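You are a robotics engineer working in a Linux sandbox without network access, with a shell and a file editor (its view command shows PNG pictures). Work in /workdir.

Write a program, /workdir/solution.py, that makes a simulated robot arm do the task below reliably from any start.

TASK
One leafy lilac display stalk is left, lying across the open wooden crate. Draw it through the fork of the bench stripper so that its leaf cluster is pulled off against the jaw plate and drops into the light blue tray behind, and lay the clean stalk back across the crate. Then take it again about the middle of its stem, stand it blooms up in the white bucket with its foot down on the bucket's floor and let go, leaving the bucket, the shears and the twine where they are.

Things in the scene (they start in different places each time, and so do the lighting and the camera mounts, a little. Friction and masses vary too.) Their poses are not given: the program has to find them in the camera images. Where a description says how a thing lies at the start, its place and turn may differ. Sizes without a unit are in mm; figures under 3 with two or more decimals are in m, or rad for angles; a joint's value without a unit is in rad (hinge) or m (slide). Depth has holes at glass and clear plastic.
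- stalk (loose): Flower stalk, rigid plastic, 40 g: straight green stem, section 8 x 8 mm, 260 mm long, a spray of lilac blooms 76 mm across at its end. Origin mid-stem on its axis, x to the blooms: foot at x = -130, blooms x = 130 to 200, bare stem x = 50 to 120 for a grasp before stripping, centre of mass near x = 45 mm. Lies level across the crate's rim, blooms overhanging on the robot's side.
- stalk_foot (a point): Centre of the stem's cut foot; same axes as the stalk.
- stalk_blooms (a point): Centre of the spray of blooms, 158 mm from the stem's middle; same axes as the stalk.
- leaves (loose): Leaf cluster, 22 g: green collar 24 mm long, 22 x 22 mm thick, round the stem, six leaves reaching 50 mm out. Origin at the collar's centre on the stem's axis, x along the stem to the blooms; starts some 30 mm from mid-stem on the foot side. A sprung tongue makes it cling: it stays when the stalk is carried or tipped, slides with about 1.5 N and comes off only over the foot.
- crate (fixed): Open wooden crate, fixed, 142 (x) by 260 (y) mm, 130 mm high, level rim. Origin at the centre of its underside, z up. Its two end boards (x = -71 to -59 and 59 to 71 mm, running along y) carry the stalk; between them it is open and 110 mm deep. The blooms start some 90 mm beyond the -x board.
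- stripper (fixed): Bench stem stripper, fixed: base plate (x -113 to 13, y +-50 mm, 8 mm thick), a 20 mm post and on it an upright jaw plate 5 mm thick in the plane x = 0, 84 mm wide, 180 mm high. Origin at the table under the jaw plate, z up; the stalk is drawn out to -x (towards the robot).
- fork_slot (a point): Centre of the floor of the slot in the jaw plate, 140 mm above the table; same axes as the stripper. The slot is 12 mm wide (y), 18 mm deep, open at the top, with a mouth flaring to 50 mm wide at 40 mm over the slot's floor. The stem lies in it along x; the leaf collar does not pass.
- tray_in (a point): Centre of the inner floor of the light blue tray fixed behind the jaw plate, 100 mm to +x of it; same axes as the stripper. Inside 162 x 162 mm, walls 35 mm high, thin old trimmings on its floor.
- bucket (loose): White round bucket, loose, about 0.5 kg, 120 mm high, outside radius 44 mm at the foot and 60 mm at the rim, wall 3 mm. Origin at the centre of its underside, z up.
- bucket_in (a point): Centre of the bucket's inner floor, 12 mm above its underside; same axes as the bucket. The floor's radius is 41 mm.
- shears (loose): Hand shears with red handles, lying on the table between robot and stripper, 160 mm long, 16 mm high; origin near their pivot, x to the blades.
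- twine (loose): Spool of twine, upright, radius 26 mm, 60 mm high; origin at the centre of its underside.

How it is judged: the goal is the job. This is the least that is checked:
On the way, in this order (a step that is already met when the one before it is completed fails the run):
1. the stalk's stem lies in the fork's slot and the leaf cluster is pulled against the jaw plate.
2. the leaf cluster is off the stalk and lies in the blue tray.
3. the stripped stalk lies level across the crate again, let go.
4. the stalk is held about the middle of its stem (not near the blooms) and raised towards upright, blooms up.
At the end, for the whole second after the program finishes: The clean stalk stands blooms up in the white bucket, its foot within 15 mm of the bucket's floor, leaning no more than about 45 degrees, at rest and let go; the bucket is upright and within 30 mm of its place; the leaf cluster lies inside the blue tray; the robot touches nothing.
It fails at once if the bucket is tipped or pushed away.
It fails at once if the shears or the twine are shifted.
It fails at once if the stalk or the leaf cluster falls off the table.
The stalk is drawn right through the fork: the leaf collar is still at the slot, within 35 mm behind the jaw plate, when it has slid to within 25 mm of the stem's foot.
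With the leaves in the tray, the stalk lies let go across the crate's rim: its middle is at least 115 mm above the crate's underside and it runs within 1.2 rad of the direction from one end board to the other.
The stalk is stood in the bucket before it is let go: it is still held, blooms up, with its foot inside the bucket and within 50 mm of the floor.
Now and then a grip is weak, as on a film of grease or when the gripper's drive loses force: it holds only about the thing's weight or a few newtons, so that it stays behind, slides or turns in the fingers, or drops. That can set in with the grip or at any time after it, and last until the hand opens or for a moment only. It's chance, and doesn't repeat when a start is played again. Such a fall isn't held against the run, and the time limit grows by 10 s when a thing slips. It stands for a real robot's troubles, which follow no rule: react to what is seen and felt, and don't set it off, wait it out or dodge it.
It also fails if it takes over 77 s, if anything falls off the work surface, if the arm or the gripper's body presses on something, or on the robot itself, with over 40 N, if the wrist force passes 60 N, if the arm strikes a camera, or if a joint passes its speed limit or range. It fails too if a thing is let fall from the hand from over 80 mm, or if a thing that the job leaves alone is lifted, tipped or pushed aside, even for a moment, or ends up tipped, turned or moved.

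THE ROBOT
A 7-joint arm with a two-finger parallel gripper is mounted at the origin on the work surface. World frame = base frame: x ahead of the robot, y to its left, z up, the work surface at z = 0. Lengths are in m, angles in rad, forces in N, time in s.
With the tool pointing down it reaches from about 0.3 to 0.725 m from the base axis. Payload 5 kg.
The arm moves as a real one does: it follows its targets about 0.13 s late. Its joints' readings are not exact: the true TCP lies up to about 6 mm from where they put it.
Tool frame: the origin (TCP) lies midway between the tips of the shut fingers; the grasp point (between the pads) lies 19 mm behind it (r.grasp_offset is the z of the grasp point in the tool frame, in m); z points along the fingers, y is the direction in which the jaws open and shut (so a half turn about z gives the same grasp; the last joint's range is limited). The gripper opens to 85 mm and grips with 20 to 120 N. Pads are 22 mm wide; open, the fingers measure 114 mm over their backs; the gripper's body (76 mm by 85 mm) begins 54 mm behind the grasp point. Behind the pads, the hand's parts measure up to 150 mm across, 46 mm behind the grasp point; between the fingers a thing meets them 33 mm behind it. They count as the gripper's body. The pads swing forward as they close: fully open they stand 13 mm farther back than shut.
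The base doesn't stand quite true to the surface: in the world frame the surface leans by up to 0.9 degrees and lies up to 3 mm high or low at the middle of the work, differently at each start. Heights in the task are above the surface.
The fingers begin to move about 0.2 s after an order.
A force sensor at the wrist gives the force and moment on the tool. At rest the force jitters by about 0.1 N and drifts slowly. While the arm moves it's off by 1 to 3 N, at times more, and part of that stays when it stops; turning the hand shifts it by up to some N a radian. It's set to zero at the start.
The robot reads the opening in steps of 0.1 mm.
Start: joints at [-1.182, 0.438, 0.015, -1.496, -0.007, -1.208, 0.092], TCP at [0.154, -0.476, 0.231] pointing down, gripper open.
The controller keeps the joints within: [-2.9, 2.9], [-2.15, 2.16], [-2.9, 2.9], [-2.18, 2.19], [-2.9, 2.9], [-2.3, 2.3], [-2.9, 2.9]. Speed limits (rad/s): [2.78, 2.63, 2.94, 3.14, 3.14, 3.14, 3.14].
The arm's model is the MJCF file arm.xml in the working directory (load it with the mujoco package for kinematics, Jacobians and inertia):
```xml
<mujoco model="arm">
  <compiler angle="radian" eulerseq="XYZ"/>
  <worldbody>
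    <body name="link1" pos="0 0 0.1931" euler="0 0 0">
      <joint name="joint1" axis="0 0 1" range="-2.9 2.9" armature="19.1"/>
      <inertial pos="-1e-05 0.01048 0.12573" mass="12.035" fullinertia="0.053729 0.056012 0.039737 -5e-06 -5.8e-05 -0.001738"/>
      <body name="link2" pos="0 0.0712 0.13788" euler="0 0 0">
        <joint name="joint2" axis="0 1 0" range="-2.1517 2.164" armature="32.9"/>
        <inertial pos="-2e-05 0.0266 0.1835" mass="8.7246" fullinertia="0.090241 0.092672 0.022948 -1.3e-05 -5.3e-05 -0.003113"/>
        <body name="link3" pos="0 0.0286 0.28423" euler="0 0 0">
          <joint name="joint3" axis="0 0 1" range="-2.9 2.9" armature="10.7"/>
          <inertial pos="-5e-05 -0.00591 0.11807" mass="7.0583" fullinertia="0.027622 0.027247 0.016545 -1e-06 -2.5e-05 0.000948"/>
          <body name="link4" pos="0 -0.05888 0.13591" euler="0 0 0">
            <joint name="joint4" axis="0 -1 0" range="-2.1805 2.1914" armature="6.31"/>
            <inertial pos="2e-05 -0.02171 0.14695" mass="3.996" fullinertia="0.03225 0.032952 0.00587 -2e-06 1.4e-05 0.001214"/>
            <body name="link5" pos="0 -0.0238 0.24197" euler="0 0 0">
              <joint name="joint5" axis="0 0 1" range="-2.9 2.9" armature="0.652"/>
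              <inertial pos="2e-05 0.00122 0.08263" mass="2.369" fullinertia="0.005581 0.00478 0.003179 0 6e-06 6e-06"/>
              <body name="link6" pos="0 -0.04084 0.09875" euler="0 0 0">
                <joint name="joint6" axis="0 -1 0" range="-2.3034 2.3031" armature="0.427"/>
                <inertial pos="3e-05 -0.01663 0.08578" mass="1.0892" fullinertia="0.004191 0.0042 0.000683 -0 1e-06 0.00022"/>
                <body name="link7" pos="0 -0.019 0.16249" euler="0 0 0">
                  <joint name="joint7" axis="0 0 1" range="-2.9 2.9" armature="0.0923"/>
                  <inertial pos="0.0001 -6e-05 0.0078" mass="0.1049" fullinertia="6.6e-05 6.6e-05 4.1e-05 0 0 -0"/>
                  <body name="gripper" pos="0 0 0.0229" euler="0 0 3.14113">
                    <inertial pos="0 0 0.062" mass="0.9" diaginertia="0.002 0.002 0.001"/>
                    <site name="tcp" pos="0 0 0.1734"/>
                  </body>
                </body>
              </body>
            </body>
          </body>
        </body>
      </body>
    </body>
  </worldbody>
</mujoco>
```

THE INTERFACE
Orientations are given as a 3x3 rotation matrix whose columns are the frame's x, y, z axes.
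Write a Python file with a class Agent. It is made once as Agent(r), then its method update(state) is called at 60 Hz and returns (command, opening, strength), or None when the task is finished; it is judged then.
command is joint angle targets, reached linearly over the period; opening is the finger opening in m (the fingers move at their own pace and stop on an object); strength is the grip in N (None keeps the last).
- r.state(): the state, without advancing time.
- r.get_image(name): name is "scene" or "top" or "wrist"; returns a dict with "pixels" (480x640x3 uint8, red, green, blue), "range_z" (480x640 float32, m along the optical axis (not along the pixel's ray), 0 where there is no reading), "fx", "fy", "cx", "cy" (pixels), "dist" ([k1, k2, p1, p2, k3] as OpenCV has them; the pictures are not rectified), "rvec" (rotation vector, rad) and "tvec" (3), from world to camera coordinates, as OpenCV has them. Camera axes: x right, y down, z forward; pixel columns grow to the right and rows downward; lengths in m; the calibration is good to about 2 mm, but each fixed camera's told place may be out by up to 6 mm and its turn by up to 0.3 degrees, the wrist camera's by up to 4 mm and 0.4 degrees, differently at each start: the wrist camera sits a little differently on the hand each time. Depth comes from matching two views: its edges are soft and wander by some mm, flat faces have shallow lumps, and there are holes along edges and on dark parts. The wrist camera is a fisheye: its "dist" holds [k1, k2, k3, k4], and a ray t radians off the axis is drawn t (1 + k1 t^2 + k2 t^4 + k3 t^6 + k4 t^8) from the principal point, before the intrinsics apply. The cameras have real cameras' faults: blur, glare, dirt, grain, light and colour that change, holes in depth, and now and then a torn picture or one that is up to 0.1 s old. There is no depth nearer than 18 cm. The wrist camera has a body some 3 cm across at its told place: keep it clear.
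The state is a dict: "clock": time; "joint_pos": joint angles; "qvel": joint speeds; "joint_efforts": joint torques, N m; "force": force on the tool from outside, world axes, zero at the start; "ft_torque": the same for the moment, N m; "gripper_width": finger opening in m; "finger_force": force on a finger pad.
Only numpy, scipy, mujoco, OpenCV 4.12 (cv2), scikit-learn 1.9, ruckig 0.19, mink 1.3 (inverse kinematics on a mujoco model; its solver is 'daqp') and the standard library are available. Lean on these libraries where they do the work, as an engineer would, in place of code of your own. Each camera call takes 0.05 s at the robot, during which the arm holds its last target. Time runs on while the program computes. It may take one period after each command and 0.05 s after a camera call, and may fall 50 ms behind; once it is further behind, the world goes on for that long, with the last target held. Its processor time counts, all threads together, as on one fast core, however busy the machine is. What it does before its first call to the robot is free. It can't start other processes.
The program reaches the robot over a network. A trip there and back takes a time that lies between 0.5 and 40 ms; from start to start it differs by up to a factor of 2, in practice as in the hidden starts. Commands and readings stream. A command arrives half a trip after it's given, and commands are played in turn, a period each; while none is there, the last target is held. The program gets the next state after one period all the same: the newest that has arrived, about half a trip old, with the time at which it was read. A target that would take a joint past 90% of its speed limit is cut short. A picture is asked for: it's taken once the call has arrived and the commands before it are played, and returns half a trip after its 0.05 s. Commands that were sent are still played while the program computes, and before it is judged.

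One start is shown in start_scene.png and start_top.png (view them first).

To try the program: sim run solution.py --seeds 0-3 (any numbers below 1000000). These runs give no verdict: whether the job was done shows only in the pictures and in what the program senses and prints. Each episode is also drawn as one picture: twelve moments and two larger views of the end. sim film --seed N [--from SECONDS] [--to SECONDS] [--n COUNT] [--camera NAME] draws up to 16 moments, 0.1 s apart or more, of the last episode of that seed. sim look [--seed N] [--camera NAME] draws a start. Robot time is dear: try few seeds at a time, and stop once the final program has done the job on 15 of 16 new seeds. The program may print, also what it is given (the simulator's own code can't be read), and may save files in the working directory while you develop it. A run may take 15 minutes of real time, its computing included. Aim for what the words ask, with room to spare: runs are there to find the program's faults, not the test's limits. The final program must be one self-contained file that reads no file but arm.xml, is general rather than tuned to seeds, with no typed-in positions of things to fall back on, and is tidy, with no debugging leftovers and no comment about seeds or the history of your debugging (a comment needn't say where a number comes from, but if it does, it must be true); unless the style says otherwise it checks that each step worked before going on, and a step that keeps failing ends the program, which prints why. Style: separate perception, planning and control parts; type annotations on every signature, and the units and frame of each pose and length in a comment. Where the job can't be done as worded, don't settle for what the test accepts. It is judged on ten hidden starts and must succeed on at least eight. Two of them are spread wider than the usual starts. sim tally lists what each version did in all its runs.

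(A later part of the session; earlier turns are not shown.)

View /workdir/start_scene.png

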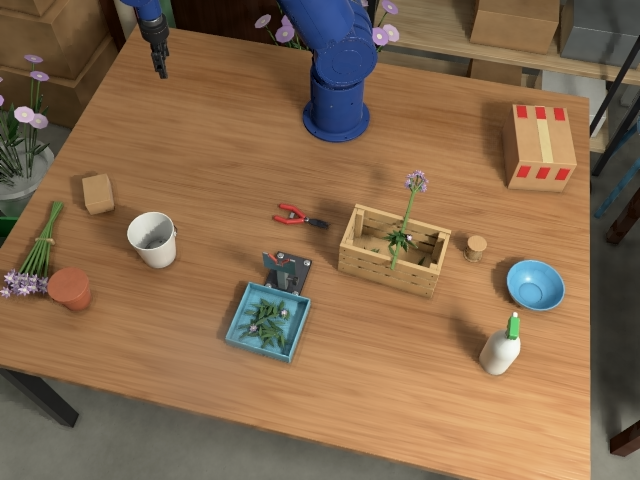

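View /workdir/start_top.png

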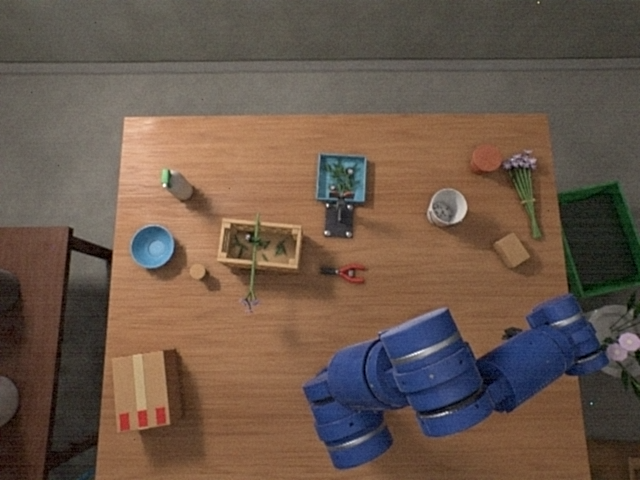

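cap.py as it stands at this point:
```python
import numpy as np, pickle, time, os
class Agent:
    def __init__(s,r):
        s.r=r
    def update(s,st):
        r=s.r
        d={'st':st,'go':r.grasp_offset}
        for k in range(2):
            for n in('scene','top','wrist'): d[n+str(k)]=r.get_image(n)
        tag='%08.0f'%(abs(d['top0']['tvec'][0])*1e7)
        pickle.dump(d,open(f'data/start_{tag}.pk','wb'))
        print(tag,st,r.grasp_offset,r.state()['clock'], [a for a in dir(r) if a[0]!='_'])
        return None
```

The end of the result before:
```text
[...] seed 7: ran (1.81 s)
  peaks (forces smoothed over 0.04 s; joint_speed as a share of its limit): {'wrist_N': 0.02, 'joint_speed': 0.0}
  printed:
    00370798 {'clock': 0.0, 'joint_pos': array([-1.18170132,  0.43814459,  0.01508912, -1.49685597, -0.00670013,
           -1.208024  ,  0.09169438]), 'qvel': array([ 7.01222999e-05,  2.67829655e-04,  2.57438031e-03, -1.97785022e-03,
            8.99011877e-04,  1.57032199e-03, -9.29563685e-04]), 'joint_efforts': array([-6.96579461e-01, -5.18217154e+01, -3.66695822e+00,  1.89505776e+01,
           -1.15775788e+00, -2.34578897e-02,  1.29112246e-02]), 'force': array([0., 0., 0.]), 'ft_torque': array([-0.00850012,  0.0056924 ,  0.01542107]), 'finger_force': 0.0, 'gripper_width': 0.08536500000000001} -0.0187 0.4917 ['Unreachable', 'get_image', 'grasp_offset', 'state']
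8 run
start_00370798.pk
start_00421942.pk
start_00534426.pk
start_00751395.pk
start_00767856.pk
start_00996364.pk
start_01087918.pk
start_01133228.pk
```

```bash
cd /workdir; i=0; for t in 00751395 00996364 01087918 00767856 00421942 01133228 00534426 00370798; do mv data/start_$t.pk data/s$i.pk; i=$((i+1)); done
cat > u.py <<'E'
import numpy as np, cv2, pickle, mujoco
np.set_printoptions(precision=4,suppress=True,linewidth=160)
m=mujoco.MjModel.from_xml_path('arm.xml'); D=mujoco.MjData(m)
def fk(q):
    D.qpos[:]=q; mujoco.mj_kinematics(m,D); return D.site_xpos[0].copy(),D.site_xmat[0].reshape(3,3).copy()
def cloud(im):
    K=np.array([[im['fx'],0,im['cx']],[0,im['fy'],im['cy']],[0,0,1]])
    uv=np.stack(np.meshgrid(np.arange(640.),np.arange(480.)),-1).reshape(-1,1,2)
    d=np.array(im['dist'],float)
    xy=(cv2.fisheye.undistortPoints(uv,K,d) if len(d)==4 else cv2.undistortPoints(uv,K,d)).reshape(480,640,2)
    P=np.dstack([xy,np.ones((480,640))])*im['range_z'][...,None]
    R=cv2.Rodrigues(np.array(im['rvec']))[0]
    return (P-np.array(im['tvec']))@R
E
cat > a.py <<'E'
from u import *
for s in range(8):
    d=pickle.load(open(f'data/s{s}.pk','rb'))
    for n in('scene0','top0','wrist0'):
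        im=d[n];R=cv2.Rodrigues(np.array(im['rvec']))[0];c=-R.T@im['tvec']
        if s<2: print(n,{k:v for k,v in im.items() if k not in('pixels','range_z')},c)
    p,Rt=fk(d['st']['joint_pos']); print(Rt.T@(c-p),(Rt.T@R.T).ravel())
print(p,Rt)
rows=[]
for s in (0,5):
    d=pickle.load(open(f'data/s{s}.pk','rb'))
    r=[];r2=[]
    for n in('scene0','top0','wrist0'):
        P=cloud(d[n]); h=cv2.applyColorMap(np.clip((P[...,2]+.02)/.22*255,0,255).astype(np.uint8),cv2.COLORMAP_TURBO);h[d[n]['range_z']==0]=0
        r.append(h);r2.append(d[n]['pixels'][...,::-1])
    rows+=[np.hstack(r2),np.hstack(r)]
cv2.imwrite('m.png',np.vstack(rows))
E
python3 a.py
```

View /workdir/m.png

```text
scene0 {'fx': 616.6666666666666, 'fy': 616.6666666666666, 'cx': 319.5, 'cy': 239.5, 'dist': array([0., 0., 0., 0., 0.]), 'rvec': array([ 1.7137,  2.1024, -0.5945]), 'tvec': array([ 0.0202, -0.3839,  2.0146])} [1.3807 0.2353 1.4982]
top0 {'fx': 439.7733333333333, 'fy': 439.7733333333333, 'cx': 319.5, 'cy': 239.5, 'dist': array([-0.05,  0.06,  0.  ,  0.  ,  0.  ]), 'rvec': array([ 2.0837, -2.1323,  0.2114]), 'tvec': array([0.0751, 0.5392, 1.4251])} [0.2347 0.0541 1.5064]
wrist0 {'fx': 152.5, 'fy': 152.2, 'cx': 320.5, 'cy': 237.15, 'dist': array([ 0.1013, -0.0175,  0.    ,  0.    ]), 'rvec': array([-0.4801,  3.0326,  0.4132]), 'tvec': array([-0.0111,  0.4464,  0.5125])} [ 0.1653 -0.5428  0.3743]
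[ 0.0675  0.0104 -0.1436] [ 0.0003 -0.9639 -0.2664  1.     -0.      0.0013 -0.0013 -0.2664  0.9639]
scene0 {'fx': 616.6666666666666, 'fy': 616.6666666666666, 'cx': 319.5, 'cy': 239.5, 'dist': array([0., 0., 0., 0., 0.]), 'rvec': array([ 1.7382,  2.0586, -0.6105]), 'tvec': array([-0.0036, -0.3896,  1.9877])} [1.4011 0.2275 1.445 ]
top0 {'fx': 439.7733333333333, 'fy': 439.7733333333333, 'cx': 319.5, 'cy': 239.5, 'dist': array([-0.05,  0.06,  0.  ,  0.  ,  0.  ]), 'rvec': array([ 2.0734, -2.152 ,  0.2094]), 'tvec': array([0.0996, 0.5344, 1.4499])} [0.2357 0.0785 1.5284]
wrist0 {'fx': 152.5, 'fy': 152.2, 'cx': 320.5, 'cy': 237.15, 'dist': array([ 0.1013, -0.0175,  0.    ,  0.    ]), 'rvec': array([-0.4801,  3.0326,  0.4132]), 'tvec': array([-0.0111,  0.4464,  0.5125])} [ 0.1652 -0.5428  0.3743]
[ 0.0675  0.0104 -0.1436] [ 0.0003 -0.9639 -0.2664  1.     -0.0001  0.0013 -0.0013 -0.2664  0.9639]
[ 0.0675  0.0105 -0.1436] [ 0.0002 -0.9638 -0.2665  1.     -0.0001  0.0013 -0.0013 -0.2665  0.9638]
[ 0.0675  0.0104 -0.1436] [ 0.0003 -0.9639 -0.2664  1.     -0.      0.0013 -0.0013 -0.2664  0.9638]
[ 0.0675  0.0104 -0.1436] [ 0.0002 -0.9638 -0.2665  1.     -0.0001  0.0013 -0.0013 -0.2665  0.9638]
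[ 0.0675  0.0104 -0.1436] [ 0.0002 -0.9639 -0.2664  1.     -0.0001  0.0013 -0.0013 -0.2664  0.9639]
[ 0.0675  0.0104 -0.1436] [ 0.0003 -0.9638 -0.2665  1.     -0.      0.0013 -0.0012 -0.2665  0.9638]
[ 0.0675  0.0104 -0.1437] [ 0.0003 -0.9639 -0.2664  1.     -0.      0.0013 -0.0013 -0.2664  0.9639]
[ 0.1543 -0.4752  0.2308] [[ 0.3088 -0.9511 -0.0004]
 [-0.9511 -0.3088  0.0013]
 [-0.0014 -0.     -1.    ]]
```

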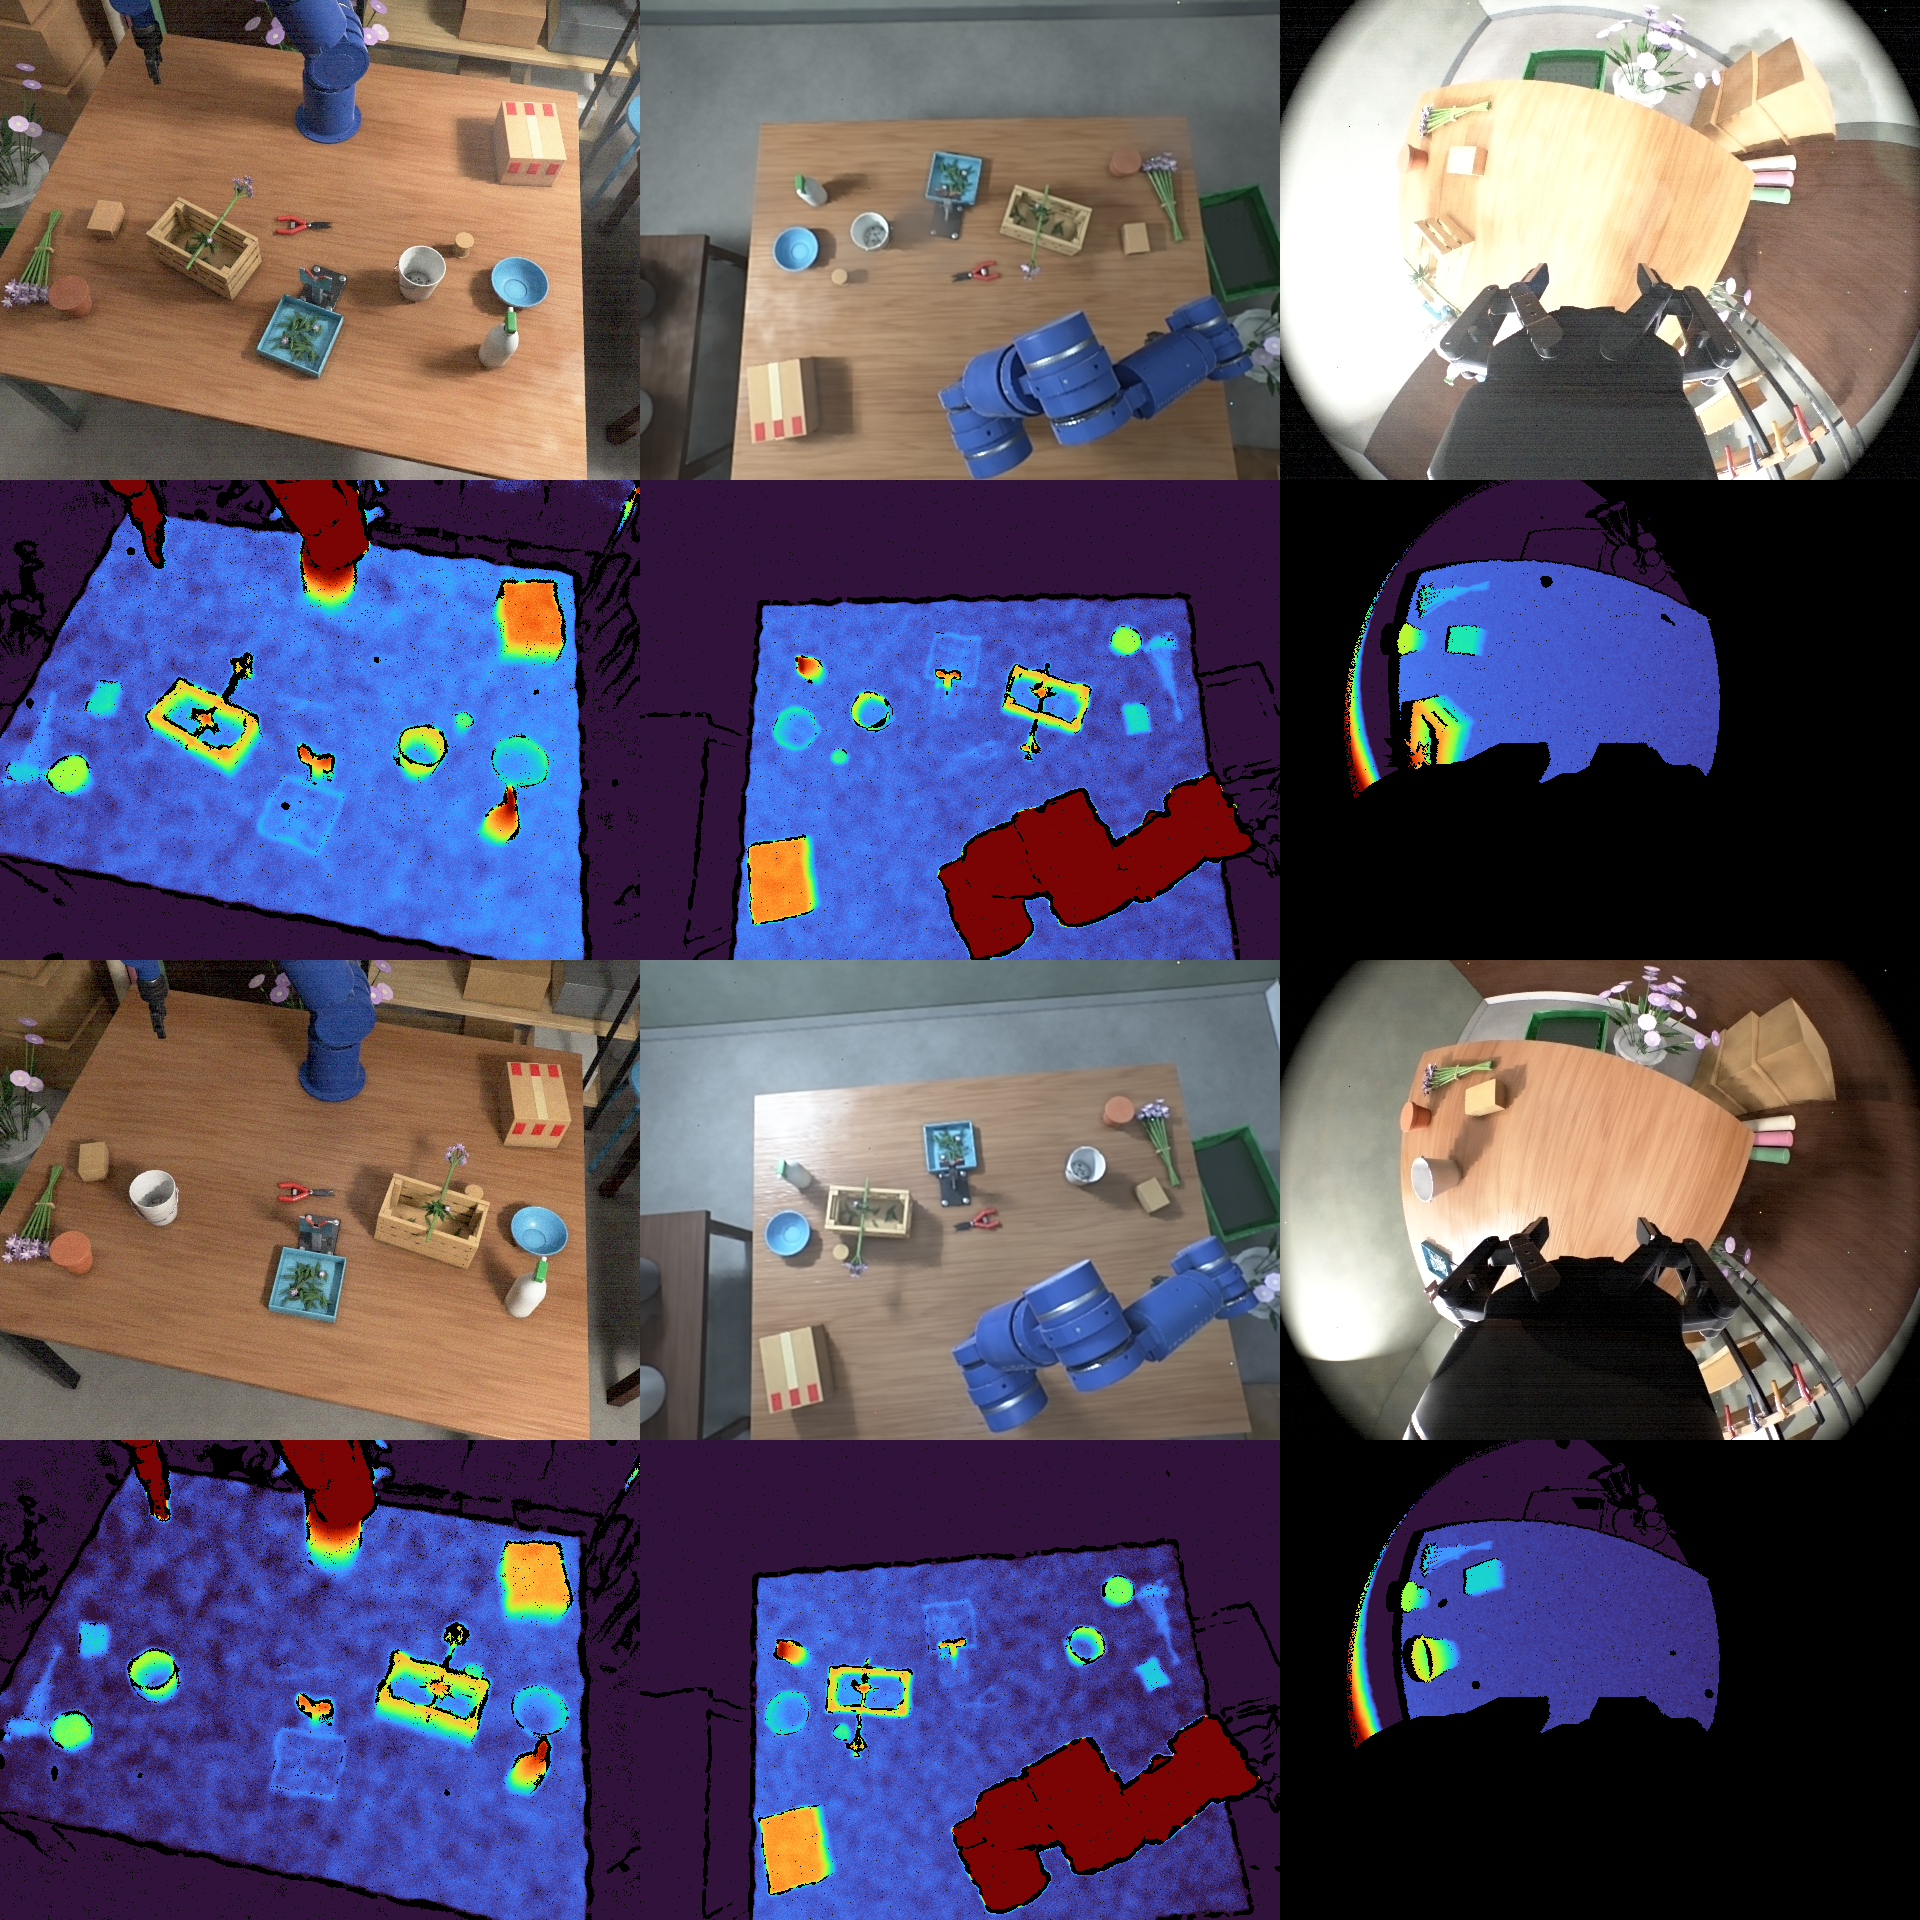

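```bash
cd /workdir; cat > a.py <<'E'
from u import *
rows=[]
for s in range(8):
    d=pickle.load(open(f'data/s{s}.pk','rb'))
    r=[]
    for n in('scene0','top0'):
        im=d[n];K=np.array([[im['fx'],0,im['cx']],[0,im['fy'],im['cy']],[0,0,1]])
        X,Y=np.meshgrid(np.arange(.85,.2,-.0025),np.arange(.7,-.7,-.0025),indexing='ij')
        uv=cv2.projectPoints(np.stack([X,Y,X*0+.13],-1).reshape(-1,3),im['rvec'],im['tvec'],K,im['dist'])[0].reshape(*X.shape,2).astype('f')
        o=cv2.remap(im['pixels'][...,::-1].copy(),uv,None,cv2.INTER_CUBIC)
        o[20::40,::4]=255;o[::4,::40]=255
        r.append(o)
    for k in '01': r.append(cv2.resize(d['wrist'+k]['pixels'][...,::-1],(346,o.shape[0])))
    rows.append(np.hstack(r))
cv2.imwrite('m.png',np.vstack(rows))
im=d['wrist0'];z=im['range_z'];print(z[z>0].min())
E
python3 a.py
```

View /workdir/m.png

```text
0.18075746
```

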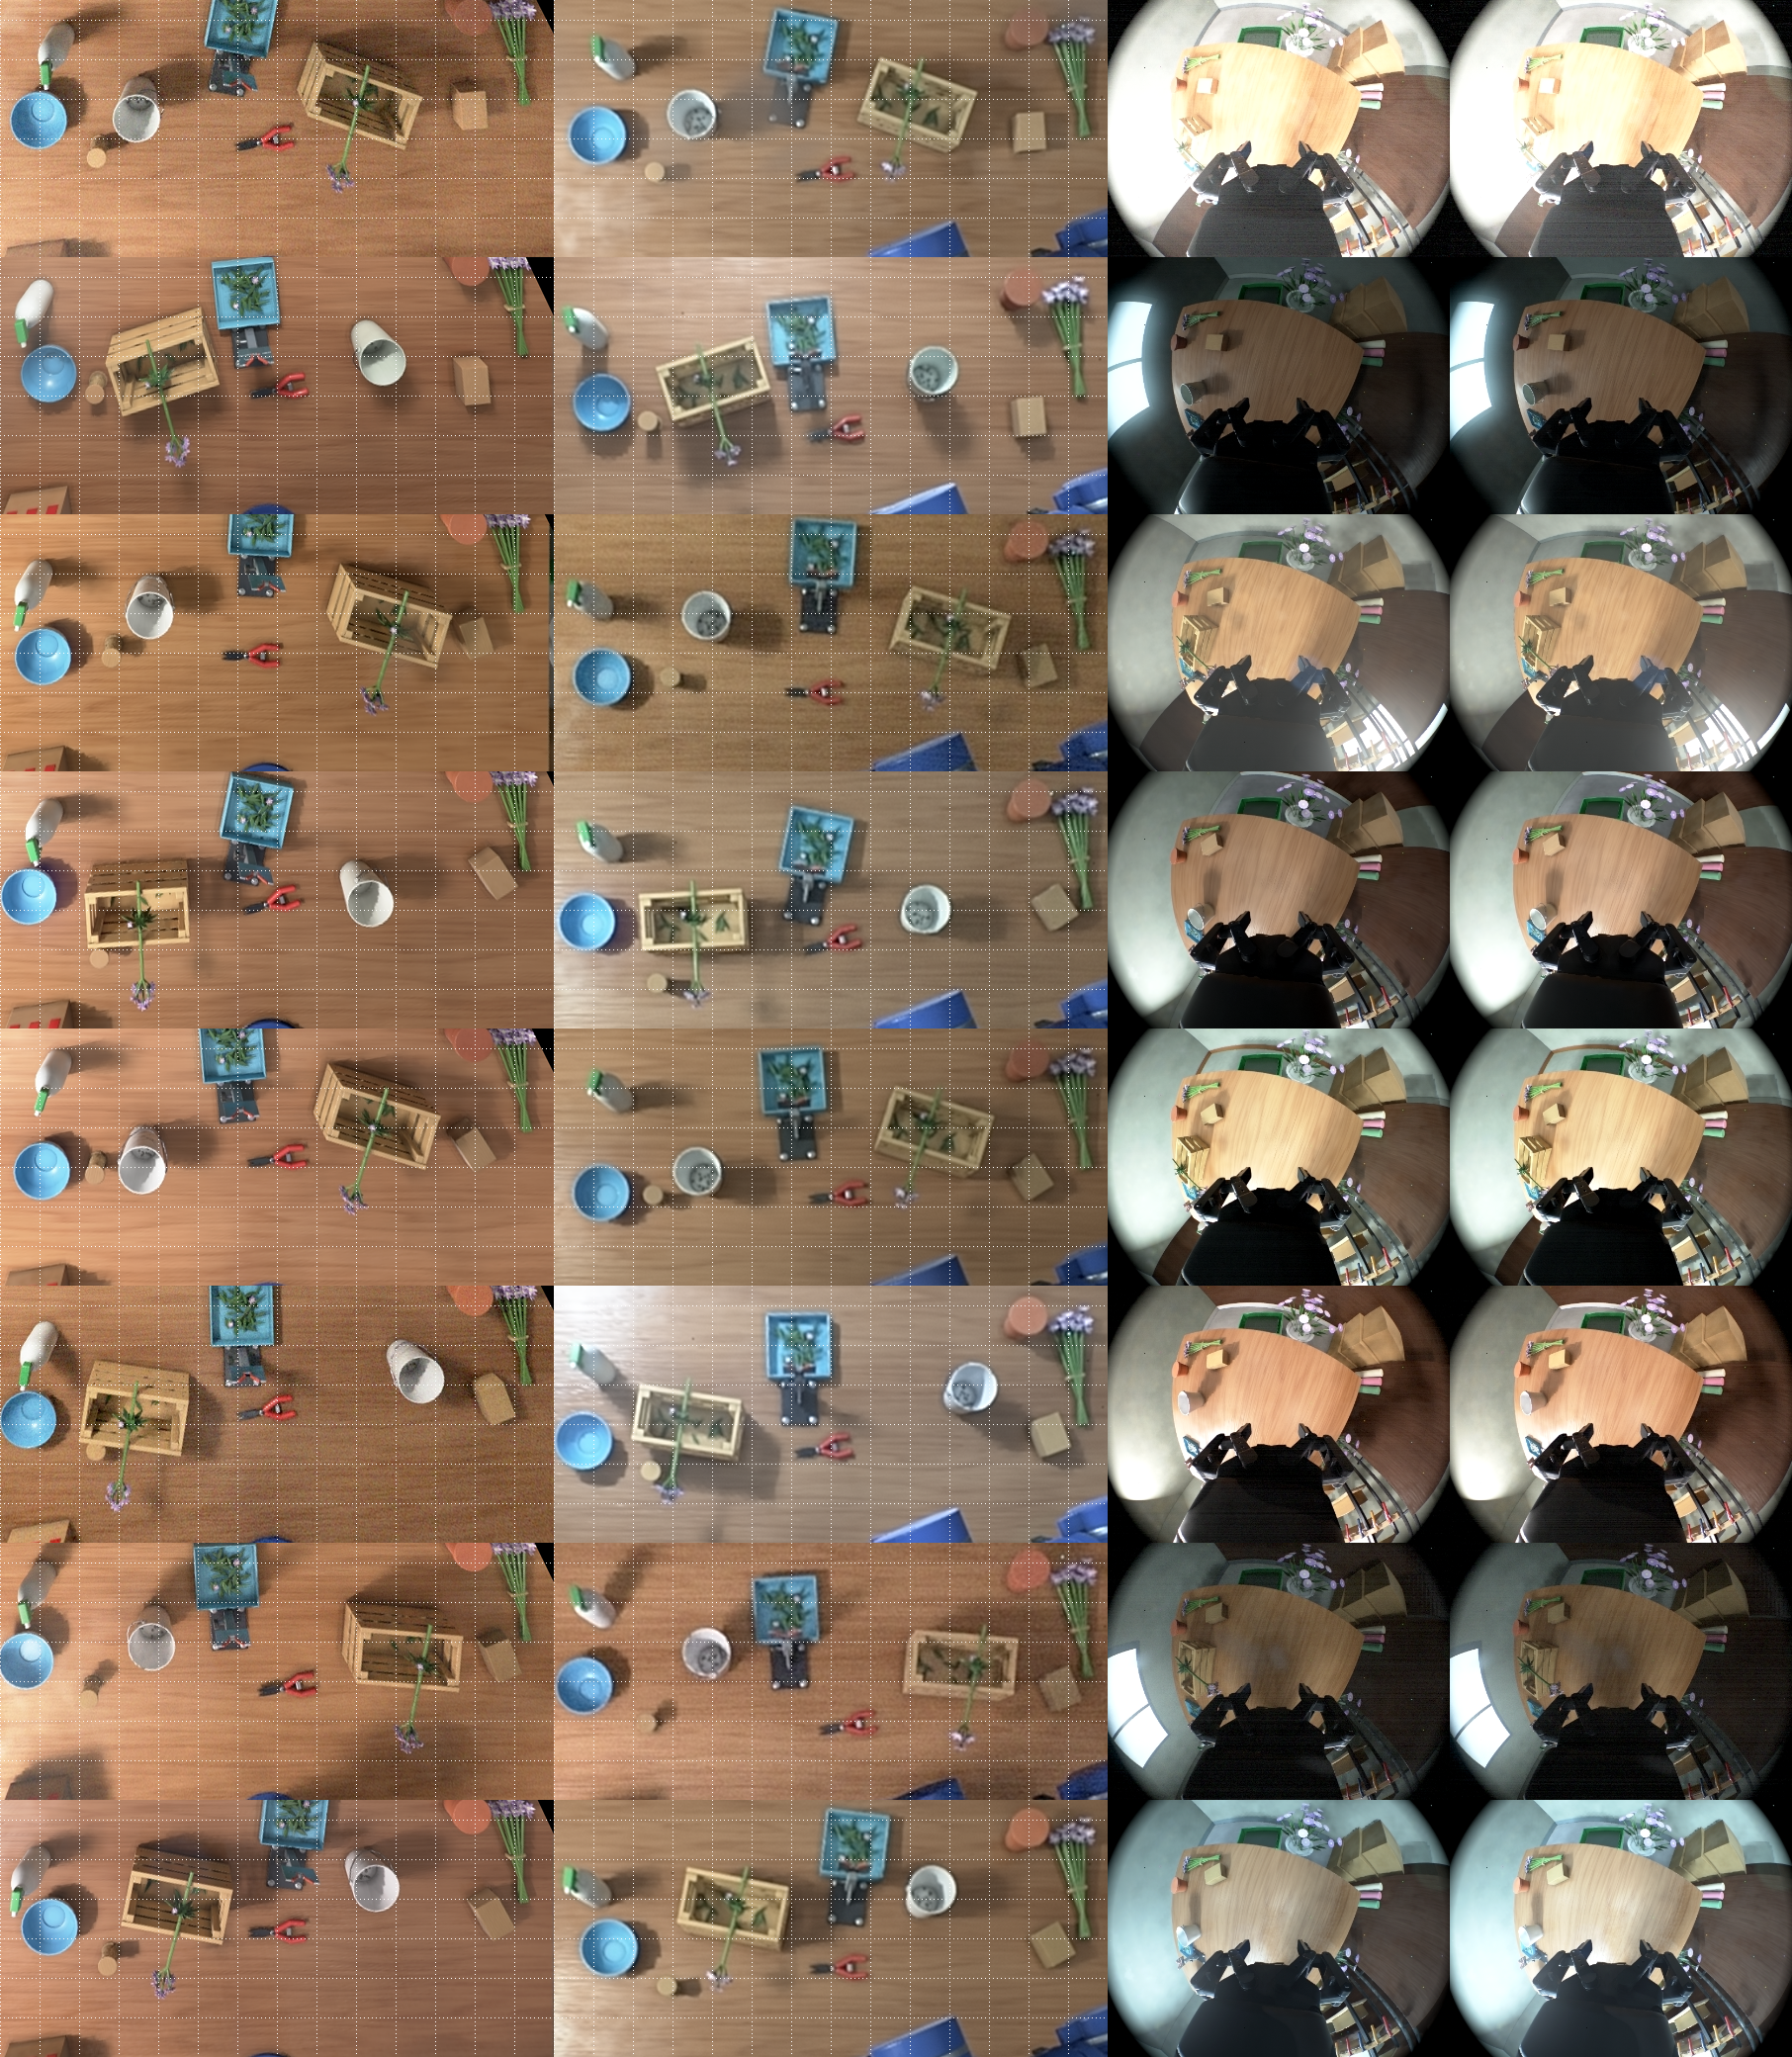

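```bash
cd /workdir; mkdir -p parts; cat > parts/a_head.py <<'E'
"""Strip a lilac stalk in the bench stripper, lay it on the crate and stand it in the bucket.

The file has three parts: perception (pictures to poses), planning (poses to joint paths) and
control (the steps of the job, each checked before the next).
Lengths are in m, angles in rad, forces in N and times in s. Poses are 4x4 matrices and, like
points and directions, are in the world frame unless their comment names another frame.
"""
from __future__ import annotations

from dataclasses import dataclass, replace
from functools import cached_property, lru_cache
from typing import Any, Callable, Generator, Iterable, Iterator, Optional, Sequence, TypeVar

import cv2
import mink
import mujoco
import numpy as np
import ruckig
from scipy.interpolate import CubicSpline
from scipy.optimize import least_squares
from scipy.spatial import cKDTree
from scipy.spatial.transform import Rotation, Slerp

cv2.setNumThreads(1)

Array = np.ndarray
UP = np.array([0.0, 0.0, 1.0])
PERIOD = 1 / 60  # s

# Stalk: m along its own x axis, from mid-stem towards the blooms; radii in m.
FOOT_X, STEM_END_X, BLOOMS_X, TIP_X = -0.130, 0.130, 0.158, 0.200
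STEM_RADIUS, BLOOMS_RADIUS, LEAF_RADIUS = 0.004, 0.038, 0.050
# Crate, stripper and bucket: m, each in its own frame.
CRATE_HALF = np.array([0.071, 0.130])
CRATE_HEIGHT, CRATE_BOARD = 0.130, 0.012
PLATE_HALF_WIDTH, PLATE_HEIGHT, SLOT_FLOOR = 0.042, 0.180, 0.140
TRAY_X, TRAY_HALF, TRAY_HEIGHT = 0.100, 0.081, 0.035
BUCKET_HEIGHT, BUCKET_FLOOR, BUCKET_FOOT_RADIUS, BUCKET_RIM_RADIUS = 0.120, 0.012, 0.044, 0.060
BUCKET_WALL = 0.003


class Failure(Exception):
    """A step cannot be done; the message says why."""


def unit(v: Array) -> Array:
    return v / np.linalg.norm(v, axis=-1, keepdims=True)


def make_pose(rotation: Array, position: Sequence[float]) -> Array:
    pose = np.eye(4)
    pose[:3, :3], pose[:3, 3] = rotation, position
    return pose


def turn(axis: Array, angle: float) -> Array:
    """Rotation matrix for an angle (rad) about a unit axis."""
    return cv2.Rodrigues(np.asarray(axis, float) * angle)[0]


def from_frame(pose: Array, points: Any) -> Array:
    """Points (m) given in the pose's frame, expressed in its parent frame."""
    return np.asarray(points) @ pose[:3, :3].T + pose[:3, 3]


def to_frame(pose: Array, points: Any) -> Array:
    """Points (m) given in the parent frame, expressed in the pose's frame."""
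    return (np.asarray(points) - pose[:3, 3]) @ pose[:3, :3]


def shifted(pose: Array, offset: Array) -> Array:
    """The pose moved by an offset (m, world axes)."""
    return make_pose(pose[:3, :3], pose[:3, 3] + offset)


E
cat > parts/b_view.py <<'E'
# ======================================================================================
# Perception
# ======================================================================================

@lru_cache(maxsize=None)
def pixel_rays(shape: tuple, lens: tuple, dist: tuple) -> Array:
    """Each pixel's ray in the camera frame, scaled to z = 1."""
    matrix = np.array([[lens[0], 0, lens[2]], [0, lens[1], lens[3]], [0, 0, 1]])
    grid = np.indices(shape, dtype=np.float32)[::-1].reshape(2, -1).T[:, None].copy()
    undistort = cv2.fisheye.undistortPoints if len(dist) == 4 else cv2.undistortPoints
    flat = undistort(grid, matrix, np.array(dist)).reshape(*shape, 2)
    return np.dstack([flat, np.ones(shape, np.float32)])


class View:
    """One calibrated colour and depth picture."""

    def __init__(self, image: dict[str, Any]) -> None:
        self.rgb: Array = image["pixels"]
        self.depth: Array = image["range_z"]  # m along the optical axis
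        self.lens = tuple(float(image[k]) for k in ("fx", "fy", "cx", "cy"))  # pixels
        self.dist = tuple(float(k) for k in image["dist"])
        self.fisheye = len(self.dist) == 4
        rotation = cv2.Rodrigues(np.asarray(image["rvec"], float))[0]
        self.pose = np.linalg.inv(make_pose(rotation, np.ravel(image["tvec"])))  # camera, world

    @cached_property
    def rays(self) -> Array:
        return pixel_rays(self.depth.shape, self.lens, self.dist)

    @cached_property
    def has_depth(self) -> Array:
        return (self.depth > 0) & (self.rays[..., 0] ** 2 + self.rays[..., 1] ** 2 < 6.0)

    @cached_property
    def points(self) -> Array:
        """The depth readings as points (n x 3, m, world)."""
        return from_frame(self.pose, self.rays[self.has_depth] * self.depth[self.has_depth, None])

    def project(self, points: Array) -> Array:
        """Pixel (column, row) of points (m, world) in an array of any shape."""
        local = to_frame(self.pose, points)
        k = self.dist
        if self.fisheye:
            radius = np.hypot(local[..., 0], local[..., 1]) + 1e-12
            t = np.arctan2(radius, local[..., 2])
            flat = local[..., :2] * (t * np.polyval((*k[::-1], 1), t * t) / radius)[..., None]
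        else:
            flat = local[..., :2] / local[..., 2:]
            flat = flat * np.polyval((k[4], k[1], k[0], 1), (flat ** 2).sum(-1))[..., None]
        return flat * self.lens[:2] + self.lens[2:]

    def sample(self, picture: Array, points: Array) -> Array:
        """A picture's values where points (rows x columns x 3, m, world) appear in this view."""
        return cv2.remap(picture, self.project(points).astype(np.float32), None, cv2.INTER_LINEAR)


@dataclass(frozen=True)
class Table:
    """The work surface z = a x + b y + c (m, world)."""
    abc: Array

    @staticmethod
    def fit(points: Array) -> Table:
        near = points[(np.abs(points[:, 2]) < 0.04) & (np.abs(points[:, 1]) < 0.65)
                      & (np.abs(points[:, 0] - 0.55) < 0.35)]
        near = near[::max(1, len(near) // 3000)]
        if len(near) < 200:
            raise Failure("the table is not seen")
        design = np.c_[near[:, :2], np.ones(len(near))]
        return Table(least_squares(lambda abc: design @ abc - near[:, 2], np.zeros(3),
                                   jac=lambda abc: design.copy(), loss="cauchy", f_scale=0.003).x)

    def height(self, points: Array) -> Array:
        """Height (m) of world points above the surface."""
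        return points[..., 2] - points[..., :2] @ self.abc[:2] - self.abc[2]

    def pose(self, x: float, y: float, yaw: float = 0.0) -> Array:
        """World pose of a thing that stands on the surface at x, y (m), turned by yaw (rad)."""
        normal = unit(np.r_[-self.abc[:2], 1.0])
        side = unit(np.cross(normal, [np.cos(yaw), np.sin(yaw), 0.0]))
        return make_pose(np.c_[np.cross(side, normal), side, normal], [x, y, self.abc @ (x, y, 1)])


@dataclass
class Scene:
    """Where things stand: world poses, and points (m, world) on all that rises above the table."""
    table: Table
    crate: Array
    stripper: Array
    bucket: Array
    clutter: Array


class PlanView:
    """A grid over the part of the table that the arm can work on."""
    CELL = 0.005  # m

    def __init__(self) -> None:
        self.x, self.y = np.mgrid[0.15:1.0:self.CELL, -0.75:0.75:self.CELL]  # m, world

    def heights(self, points: Array, heights: Array) -> Array:
        """The greatest height (m) in each cell."""
        cell = np.rint((points[:, :2] - (self.x[0, 0], self.y[0, 0])) / self.CELL).astype(int)
        keep = (heights > 0.02) & (heights < 0.3) & ((cell >= 0) & (cell < self.x.shape)).all(1)
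        grid = np.zeros(self.x.shape, np.float32)
        np.maximum.at(grid, tuple(cell[keep].T), heights[keep].astype(np.float32))
        return grid

    def colours(self, view: View, z: float) -> Array:
        """The view's colours cast on the level plane at z (m, world)."""
        return view.sample(view.rgb, np.dstack([self.x, self.y, np.full_like(self.x, z)])) + 1.0

    def match(self, layers: Sequence[Array], template: Callable[[Array, Array], Sequence[Array]],
              yaws: Iterable[float]) -> tuple[float, tuple[float, float, float]]:
        """Best score and place (x, y in m, yaw in rad, world) of a template on the layers."""
        u, v = np.mgrid[-44:45, -44:45] * self.CELL
        best = (-np.inf, (0.0, 0.0, 0.0))
        for yaw in yaws:
            c, s = np.cos(yaw), np.sin(yaw)
            score = sum(cv2.filter2D(layer.astype(np.float32), -1, kernel.astype(np.float32),
                                     borderType=cv2.BORDER_CONSTANT)
                        for layer, kernel in zip(layers, template(c * u + s * v, c * v - s * u)))
            at = np.unravel_index(score.argmax(), score.shape)
            best = max(best, (float(score[at]), (self.x[at], self.y[at], yaw)))
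        return best


def box_distance(offsets: Sequence[Array], half_sizes: Sequence[float]) -> Array:
    """Signed distance (m) to a box, from each axis's offset (m) to the box's centre."""
    excess = np.array([np.abs(o) - h for o, h in zip(offsets, half_sizes)])
    return np.linalg.norm(np.maximum(excess, 0), axis=0) + np.minimum(excess.max(0), 0)


def band(distance: Array, low: float, high: float) -> Array:
    """Averaging kernel over the cells whose distance (m) lies between low and high."""
    weight = np.clip(np.minimum(distance - low, high - distance) / PlanView.CELL + 0.5, 0, 1)
    return weight / weight.sum()


def crate_template(x: Array, y: Array) -> list[Array]:
    edge = box_distance((x, y), CRATE_HALF)
    return [band(edge, -0.014, 0.0) - band(edge, 0.010, 0.03) - 0.7 * band(edge, -1, -0.035)]


def bucket_template(x: Array, y: Array) -> list[Array]:
    edge = np.hypot(x, y) - BUCKET_RIM_RADIUS
    return [band(edge, -0.012, 0.0) - band(edge, 0.012, 0.03) - band(edge, -1, -0.03),
            0.5 * (band(edge, -1, 0.0) - band(edge, 0.005, 0.02))]


def stripper_template(x: Array, y: Array) -> list[Array]:
    tray = box_distance((x - TRAY_X, y), (TRAY_HALF + 0.003,) * 2)
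    base = box_distance((x + 0.050, y), (0.063, 0.050))
    plate = box_distance((x, y), (0.006, PLATE_HALF_WIDTH))
    return [band(tray, -0.02, 0.0) - band(tray, 0.0, 0.02),
            0.5 * (band(base, -0.02, 0.0) - band(base, 0.0, 0.02)),
            band(plate, -1, 0.0) - band(plate, 0.025, 0.05)]


def survey(views: Sequence[View]) -> Scene:
    """Find crate, stripper and bucket, to about a centimetre, in the fixed cameras' views."""
    plan = PlanView()
    tables = [Table.fit(view.points) for view in views]
    table = Table(np.mean([t.abc for t in tables], axis=0))
    height = np.max([plan.heights(v.points, t.height(v.points)) for v, t in zip(views, tables)], 0)
    low = [plan.colours(view, 0.02) for view in views]
    high = [plan.colours(view, BUCKET_HEIGHT) for view in views]
    blue = np.mean([(c[..., 2] > 1.25 * c[..., 0]) & (c[..., 1] > 0.7 * np.median(c[..., 1]))
                    for c in low], 0)
    dark = np.mean([(c[..., 0] < 0.6 * np.median(c[..., 0])) for c in low], 0) * (1 - blue)
    white = np.mean([c.min(2) > 0.75 * c.max(2) for c in high], 0)
    searches = {
        "crate": ([np.abs(height - 0.125) < 0.025], crate_template, np.radians(range(-90, 90, 3))),
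        "bucket": ([np.abs(height - 0.11) < 0.03, white], bucket_template, [0.0]),
        "stripper": ([blue, dark, height > 0.12], stripper_template, np.radians(range(-60, 61, 3))),
    }
    poses = {}
    for name, search in searches.items():
        score, place = plan.match(*search)
        if score < 0.35:
            raise Failure(f"the {name} is not seen")
        poses[name] = table.pose(*place)
    if poses["crate"][:2, 0] @ poses["crate"][:2, 3] < 0:
        poses["crate"][:3, :2] *= -1
    solid = cv2.medianBlur(height, 3)
    tops = np.c_[plan.x[solid > 0], plan.y[solid > 0], solid[solid > 0]]
    tops[:, 2] += tops[:, :2] @ table.abc[:2] + table.abc[2]
    return Scene(table, clutter=tops, **poses)


E
cat > parts/e_arm.py <<'E'
# ======================================================================================
# Planning
# ======================================================================================

class Unreachable(Failure):
    """The arm cannot take a pose or follow a path."""


class Kinematics:
    """Forward and inverse kinematics of the TCP."""
    LIMITS = np.array([2.9, 2.15, 2.9, 2.18, 2.9, 2.3, 2.9]) - 0.06  # rad, either way

    def __init__(self) -> None:
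        model = mujoco.MjModel.from_xml_path("arm.xml")
        model.jnt_range[:] = np.c_[-self.LIMITS, self.LIMITS]
        self.config = mink.Configuration(model)
        self.task = mink.FrameTask("tcp", "site", 1.0, 0.3, lm_damping=0.05)
        self.posture = mink.PostureTask(model, np.array([0, 0, 4, 0, 1, 0, 1]) * 1e-3, gain=0.05)
        self.posture.set_target(np.zeros(7))
        self.limits = [mink.ConfigurationLimit(model)]

    def forward(self, joints: Array) -> Array:
        """World pose of the TCP for joint angles (rad)."""
        self.config.update(joints)
        site = self.config.data.site("tcp")
        return make_pose(site.xmat.reshape(3, 3), site.xpos)

    def inverse(self, pose: Array, near: Array) -> Array:
        """Joint angles (rad), near the given ones, that put the TCP at a world pose."""
        self.config.update(np.clip(near, -self.LIMITS, self.LIMITS))
        self.task.set_target(mink.SE3.from_matrix(pose))
        for _ in range(20):
            step = mink.solve_ik(self.config, [self.task, self.posture], 1.0, "daqp",
                                 damping=1e-5, limits=self.limits)
            self.config.integrate_inplace(step, min(1.0, 0.5 / (np.abs(step).max() + 1e-9)))
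            error = self.task.compute_error(self.config)
            if np.linalg.norm(error[:3]) < 1e-4 and np.linalg.norm(error[3:]) < 5e-4:
                return self.config.q
        raise Unreachable(f"the arm cannot reach {np.round(pose[:3, 3], 3)} as needed")

    def follow(self, start: Array, poses: Sequence[Array]) -> Array:
        """Joint path (n x 7, rad) from the start angles through closely spaced world poses."""
        path = [start]
        for pose in poses:
            path.append(self.inverse(pose, path[-1]))
            if np.abs(path[-1] - path[-2]).max() > 0.7:
                raise Unreachable("the path runs through a singular posture")
        return np.array(path)


def straight(start: Array, end: Array) -> list[Array]:
    """Closely spaced poses on the straight way from one world pose to another."""
    ends = Rotation.from_matrix([start[:3, :3], end[:3, :3]])
    offset = end[:3, 3] - start[:3, 3]
    count = int(max(np.linalg.norm(offset) / 0.04, (ends[0].inv() * ends[1]).magnitude() / 0.2)) + 2
    shares = np.linspace(0, 1, count + 1)[1:]
    return [make_pose(rotation, start[:3, 3] + share * offset)
            for share, rotation in zip(shares, Slerp([0, 1], ends)(shares).as_matrix())]


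def timed(path: Array, least_time: float) -> Iterator[Array]:
    """Joint targets (rad), one a period, along a joint path with limited speed and jerk.

    least_time (s) is what the path would take at the top speed asked for.
    """
    speed = np.array([1.2, 1.2, 1.3, 1.4, 1.8, 1.8, 1.9])  # rad/s
    acceleration = np.array([2.5, 2.5, 3.0, 3.5, 5.0, 5.0, 6.0])  # rad/s^2
    shares = np.linspace(0, 1, len(path))
    spline = CubicSpline(shares, path)
    slope, bend = (np.abs(spline(shares, order)).max(0) + 1e-3 for order in (1, 2))
    request, profile = ruckig.InputParameter(1), ruckig.Trajectory(1)
    request.current_position, request.target_position = [0.0], [1.0]
    request.max_velocity = [min(1 / max(least_time, 0.05), (speed / slope).min(),
                                np.sqrt(acceleration / bend).min())]
    request.max_acceleration = [(acceleration / slope).min()]
    request.max_jerk = [8 * (acceleration / slope).min()]
    ruckig.Ruckig(1).calculate(request, profile)
    for t in np.arange(PERIOD, profile.duration + PERIOD, PERIOD):
        yield spline(profile.at_time(min(t, profile.duration))[0][0])


E
cat > parts/x_cap.py <<'E'
import pickle
def down(yaw,p):
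    c,s=np.cos(yaw),np.sin(yaw)
    return make_pose(np.array([[c,s,0],[s,-c,0],[0,0,-1.]]),p)
def yawof(T): return np.arctan2(T[1,0],T[0,0])
class Agent:
    def __init__(s,r):
        s.r=r;s.k=Kinematics();s.g=s.run();s.o=.085;s.log={}
    def update(s,st):
        s.st=st
        try: next(s.g)
        except StopIteration:
            tag='%08.0f'%(abs(s.log['top'][0]['tvec'][0])*1e7);print(tag)
            pickle.dump(s.log,open(f'data/c_{tag}.pk','wb'));return None
        return s.q,s.o,60
    def move(s,T,v=.5):
        A=s.k.forward(s.q)
        for s.q in timed(s.k.follow(s.q,straight(A,T)),np.linalg.norm(A[:3,3]-T[:3,3])/v): yield
        for i in range(20): yield
    def pic(s,n,tag):
        im=s.r.get_image(n);s.log[tag]=(im,s.st);return View(im)
    def run(s):
        s.q=s.st['joint_pos']
        sc=survey([s.pic(n,n) for n in('scene','top')]);yield
        print(s.st['clock'])
        yield from s.move(shifted(s.k.forward(s.q),UP*.06))
        for n in sorted(['crate','stripper','bucket'],key=lambda n:getattr(sc,n)[1,3]):
            T=getattr(sc,n)
            for i,o in enumerate({'crate':[(-.12,0,.23),(-.09,0,.19)],'stripper':[(-.06,0,.26),(-.16,0,.22),(-.06,0,.2)],'bucket':[(-.06,0,.22)]}[n]):
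                yield from s.move(down(yawof(T),from_frame(T,o)))
                s.pic('wrist',n+str(i))
            yield from s.move(down(yawof(T),from_frame(T,(o[0],0,.25))))
        print(s.st['clock'])
E
cat parts/a_head.py parts/b_view.py parts/e_arm.py parts/x_cap.py > cap.py
cat > a.py <<'E'
from cap import *
import time
np.set_printoptions(precision=4,suppress=True,linewidth=160)
om=PlanView.match
def m(*a):
    r=om(*a);print('  %.2f'%r[0],np.array(r[1]),end='');return r
PlanView.match=m
for s in range(8):
    d=pickle.load(open(f'data/s{s}.pk','rb'));t=time.process_time()
    sc=survey([View(d['scene0']),View(d['top0'])]);print(sc.table.abc,Table.fit(View(d['wrist0']).points).abc,time.process_time()-t)
k=Kinematics();q=d['st']['joint_pos'];t=time.time();p=k.follow(q,straight(k.forward(q),down(0,[.5,.3,.2])));print(len(p),p[-1],time.time()-t)
E
python3 a.py
```

```text
  0.81 [ 0.59   -0.22   -0.3142]  1.01 [0.555 0.36  0.   ]  1.61 [ 0.66    0.1    -0.2094][-0.0016  0.0111  0.0076] [0.0139 0.0049 0.0012] 1.1197113289999998
  0.79 [0.55   0.29   0.3142]  1.09 [ 0.57 -0.27  0.  ]  1.73 [0.6    0.06   0.1047][-0.0127  0.0031 -0.0022] [-0.0025 -0.0047  0.0077] 0.9782701599999997
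  0.78 [ 0.56   -0.31   -0.3142]  1.21 [0.59  0.325 0.   ]  1.80 [ 0.685   0.025  -0.0524][ 0.005   0.0134 -0.001 ] [ 0.0095  0.0034 -0.0043] 0.9678972589999999
  0.80 [0.475  0.355  0.0524]  1.14 [ 0.505 -0.245  0.   ]  1.83 [ 0.595   0.05   -0.1571][ 0.0152  0.0022 -0.0104] [ 0.0263  0.0007 -0.0094] 0.9557349259999999
  0.86 [ 0.6    -0.27   -0.2618]  1.23 [0.49 0.34 0.  ]  1.99 [0.655  0.09   0.1047][-0.0112 -0.0023  0.0063] [ 0.0014 -0.0063  0.0038] 0.9643040630000002
  0.77 [ 0.51    0.365  -0.1571]  1.03 [ 0.6  -0.37  0.  ]  1.83 [0.635 0.08  0.   ][-0.0013  0.0124 -0.0031] [ 0.0084  0.006  -0.0061] 0.9523489710000002
  0.85 [ 0.555  -0.335  -0.0524]  1.31 [0.58 0.32 0.  ]  1.79 [0.615  0.115  0.0524][-0.0098  0.0009  0.0045] [ 0.     -0.0008  0.0112] 0.9366094460000003
  0.77 [ 0.58    0.25   -0.1571]  1.20 [ 0.625 -0.255  0.   ]  1.85 [ 0.67   -0.05   -0.1571][ 0.0079  0.0127 -0.0021] [ 0.0135  0.0093 -0.0024] 0.9313815069999993
24 [ 0.2518  0.552   0.5792 -1.4263 -0.3069 -1.2538  0.8588] 0.005637645721435547
```

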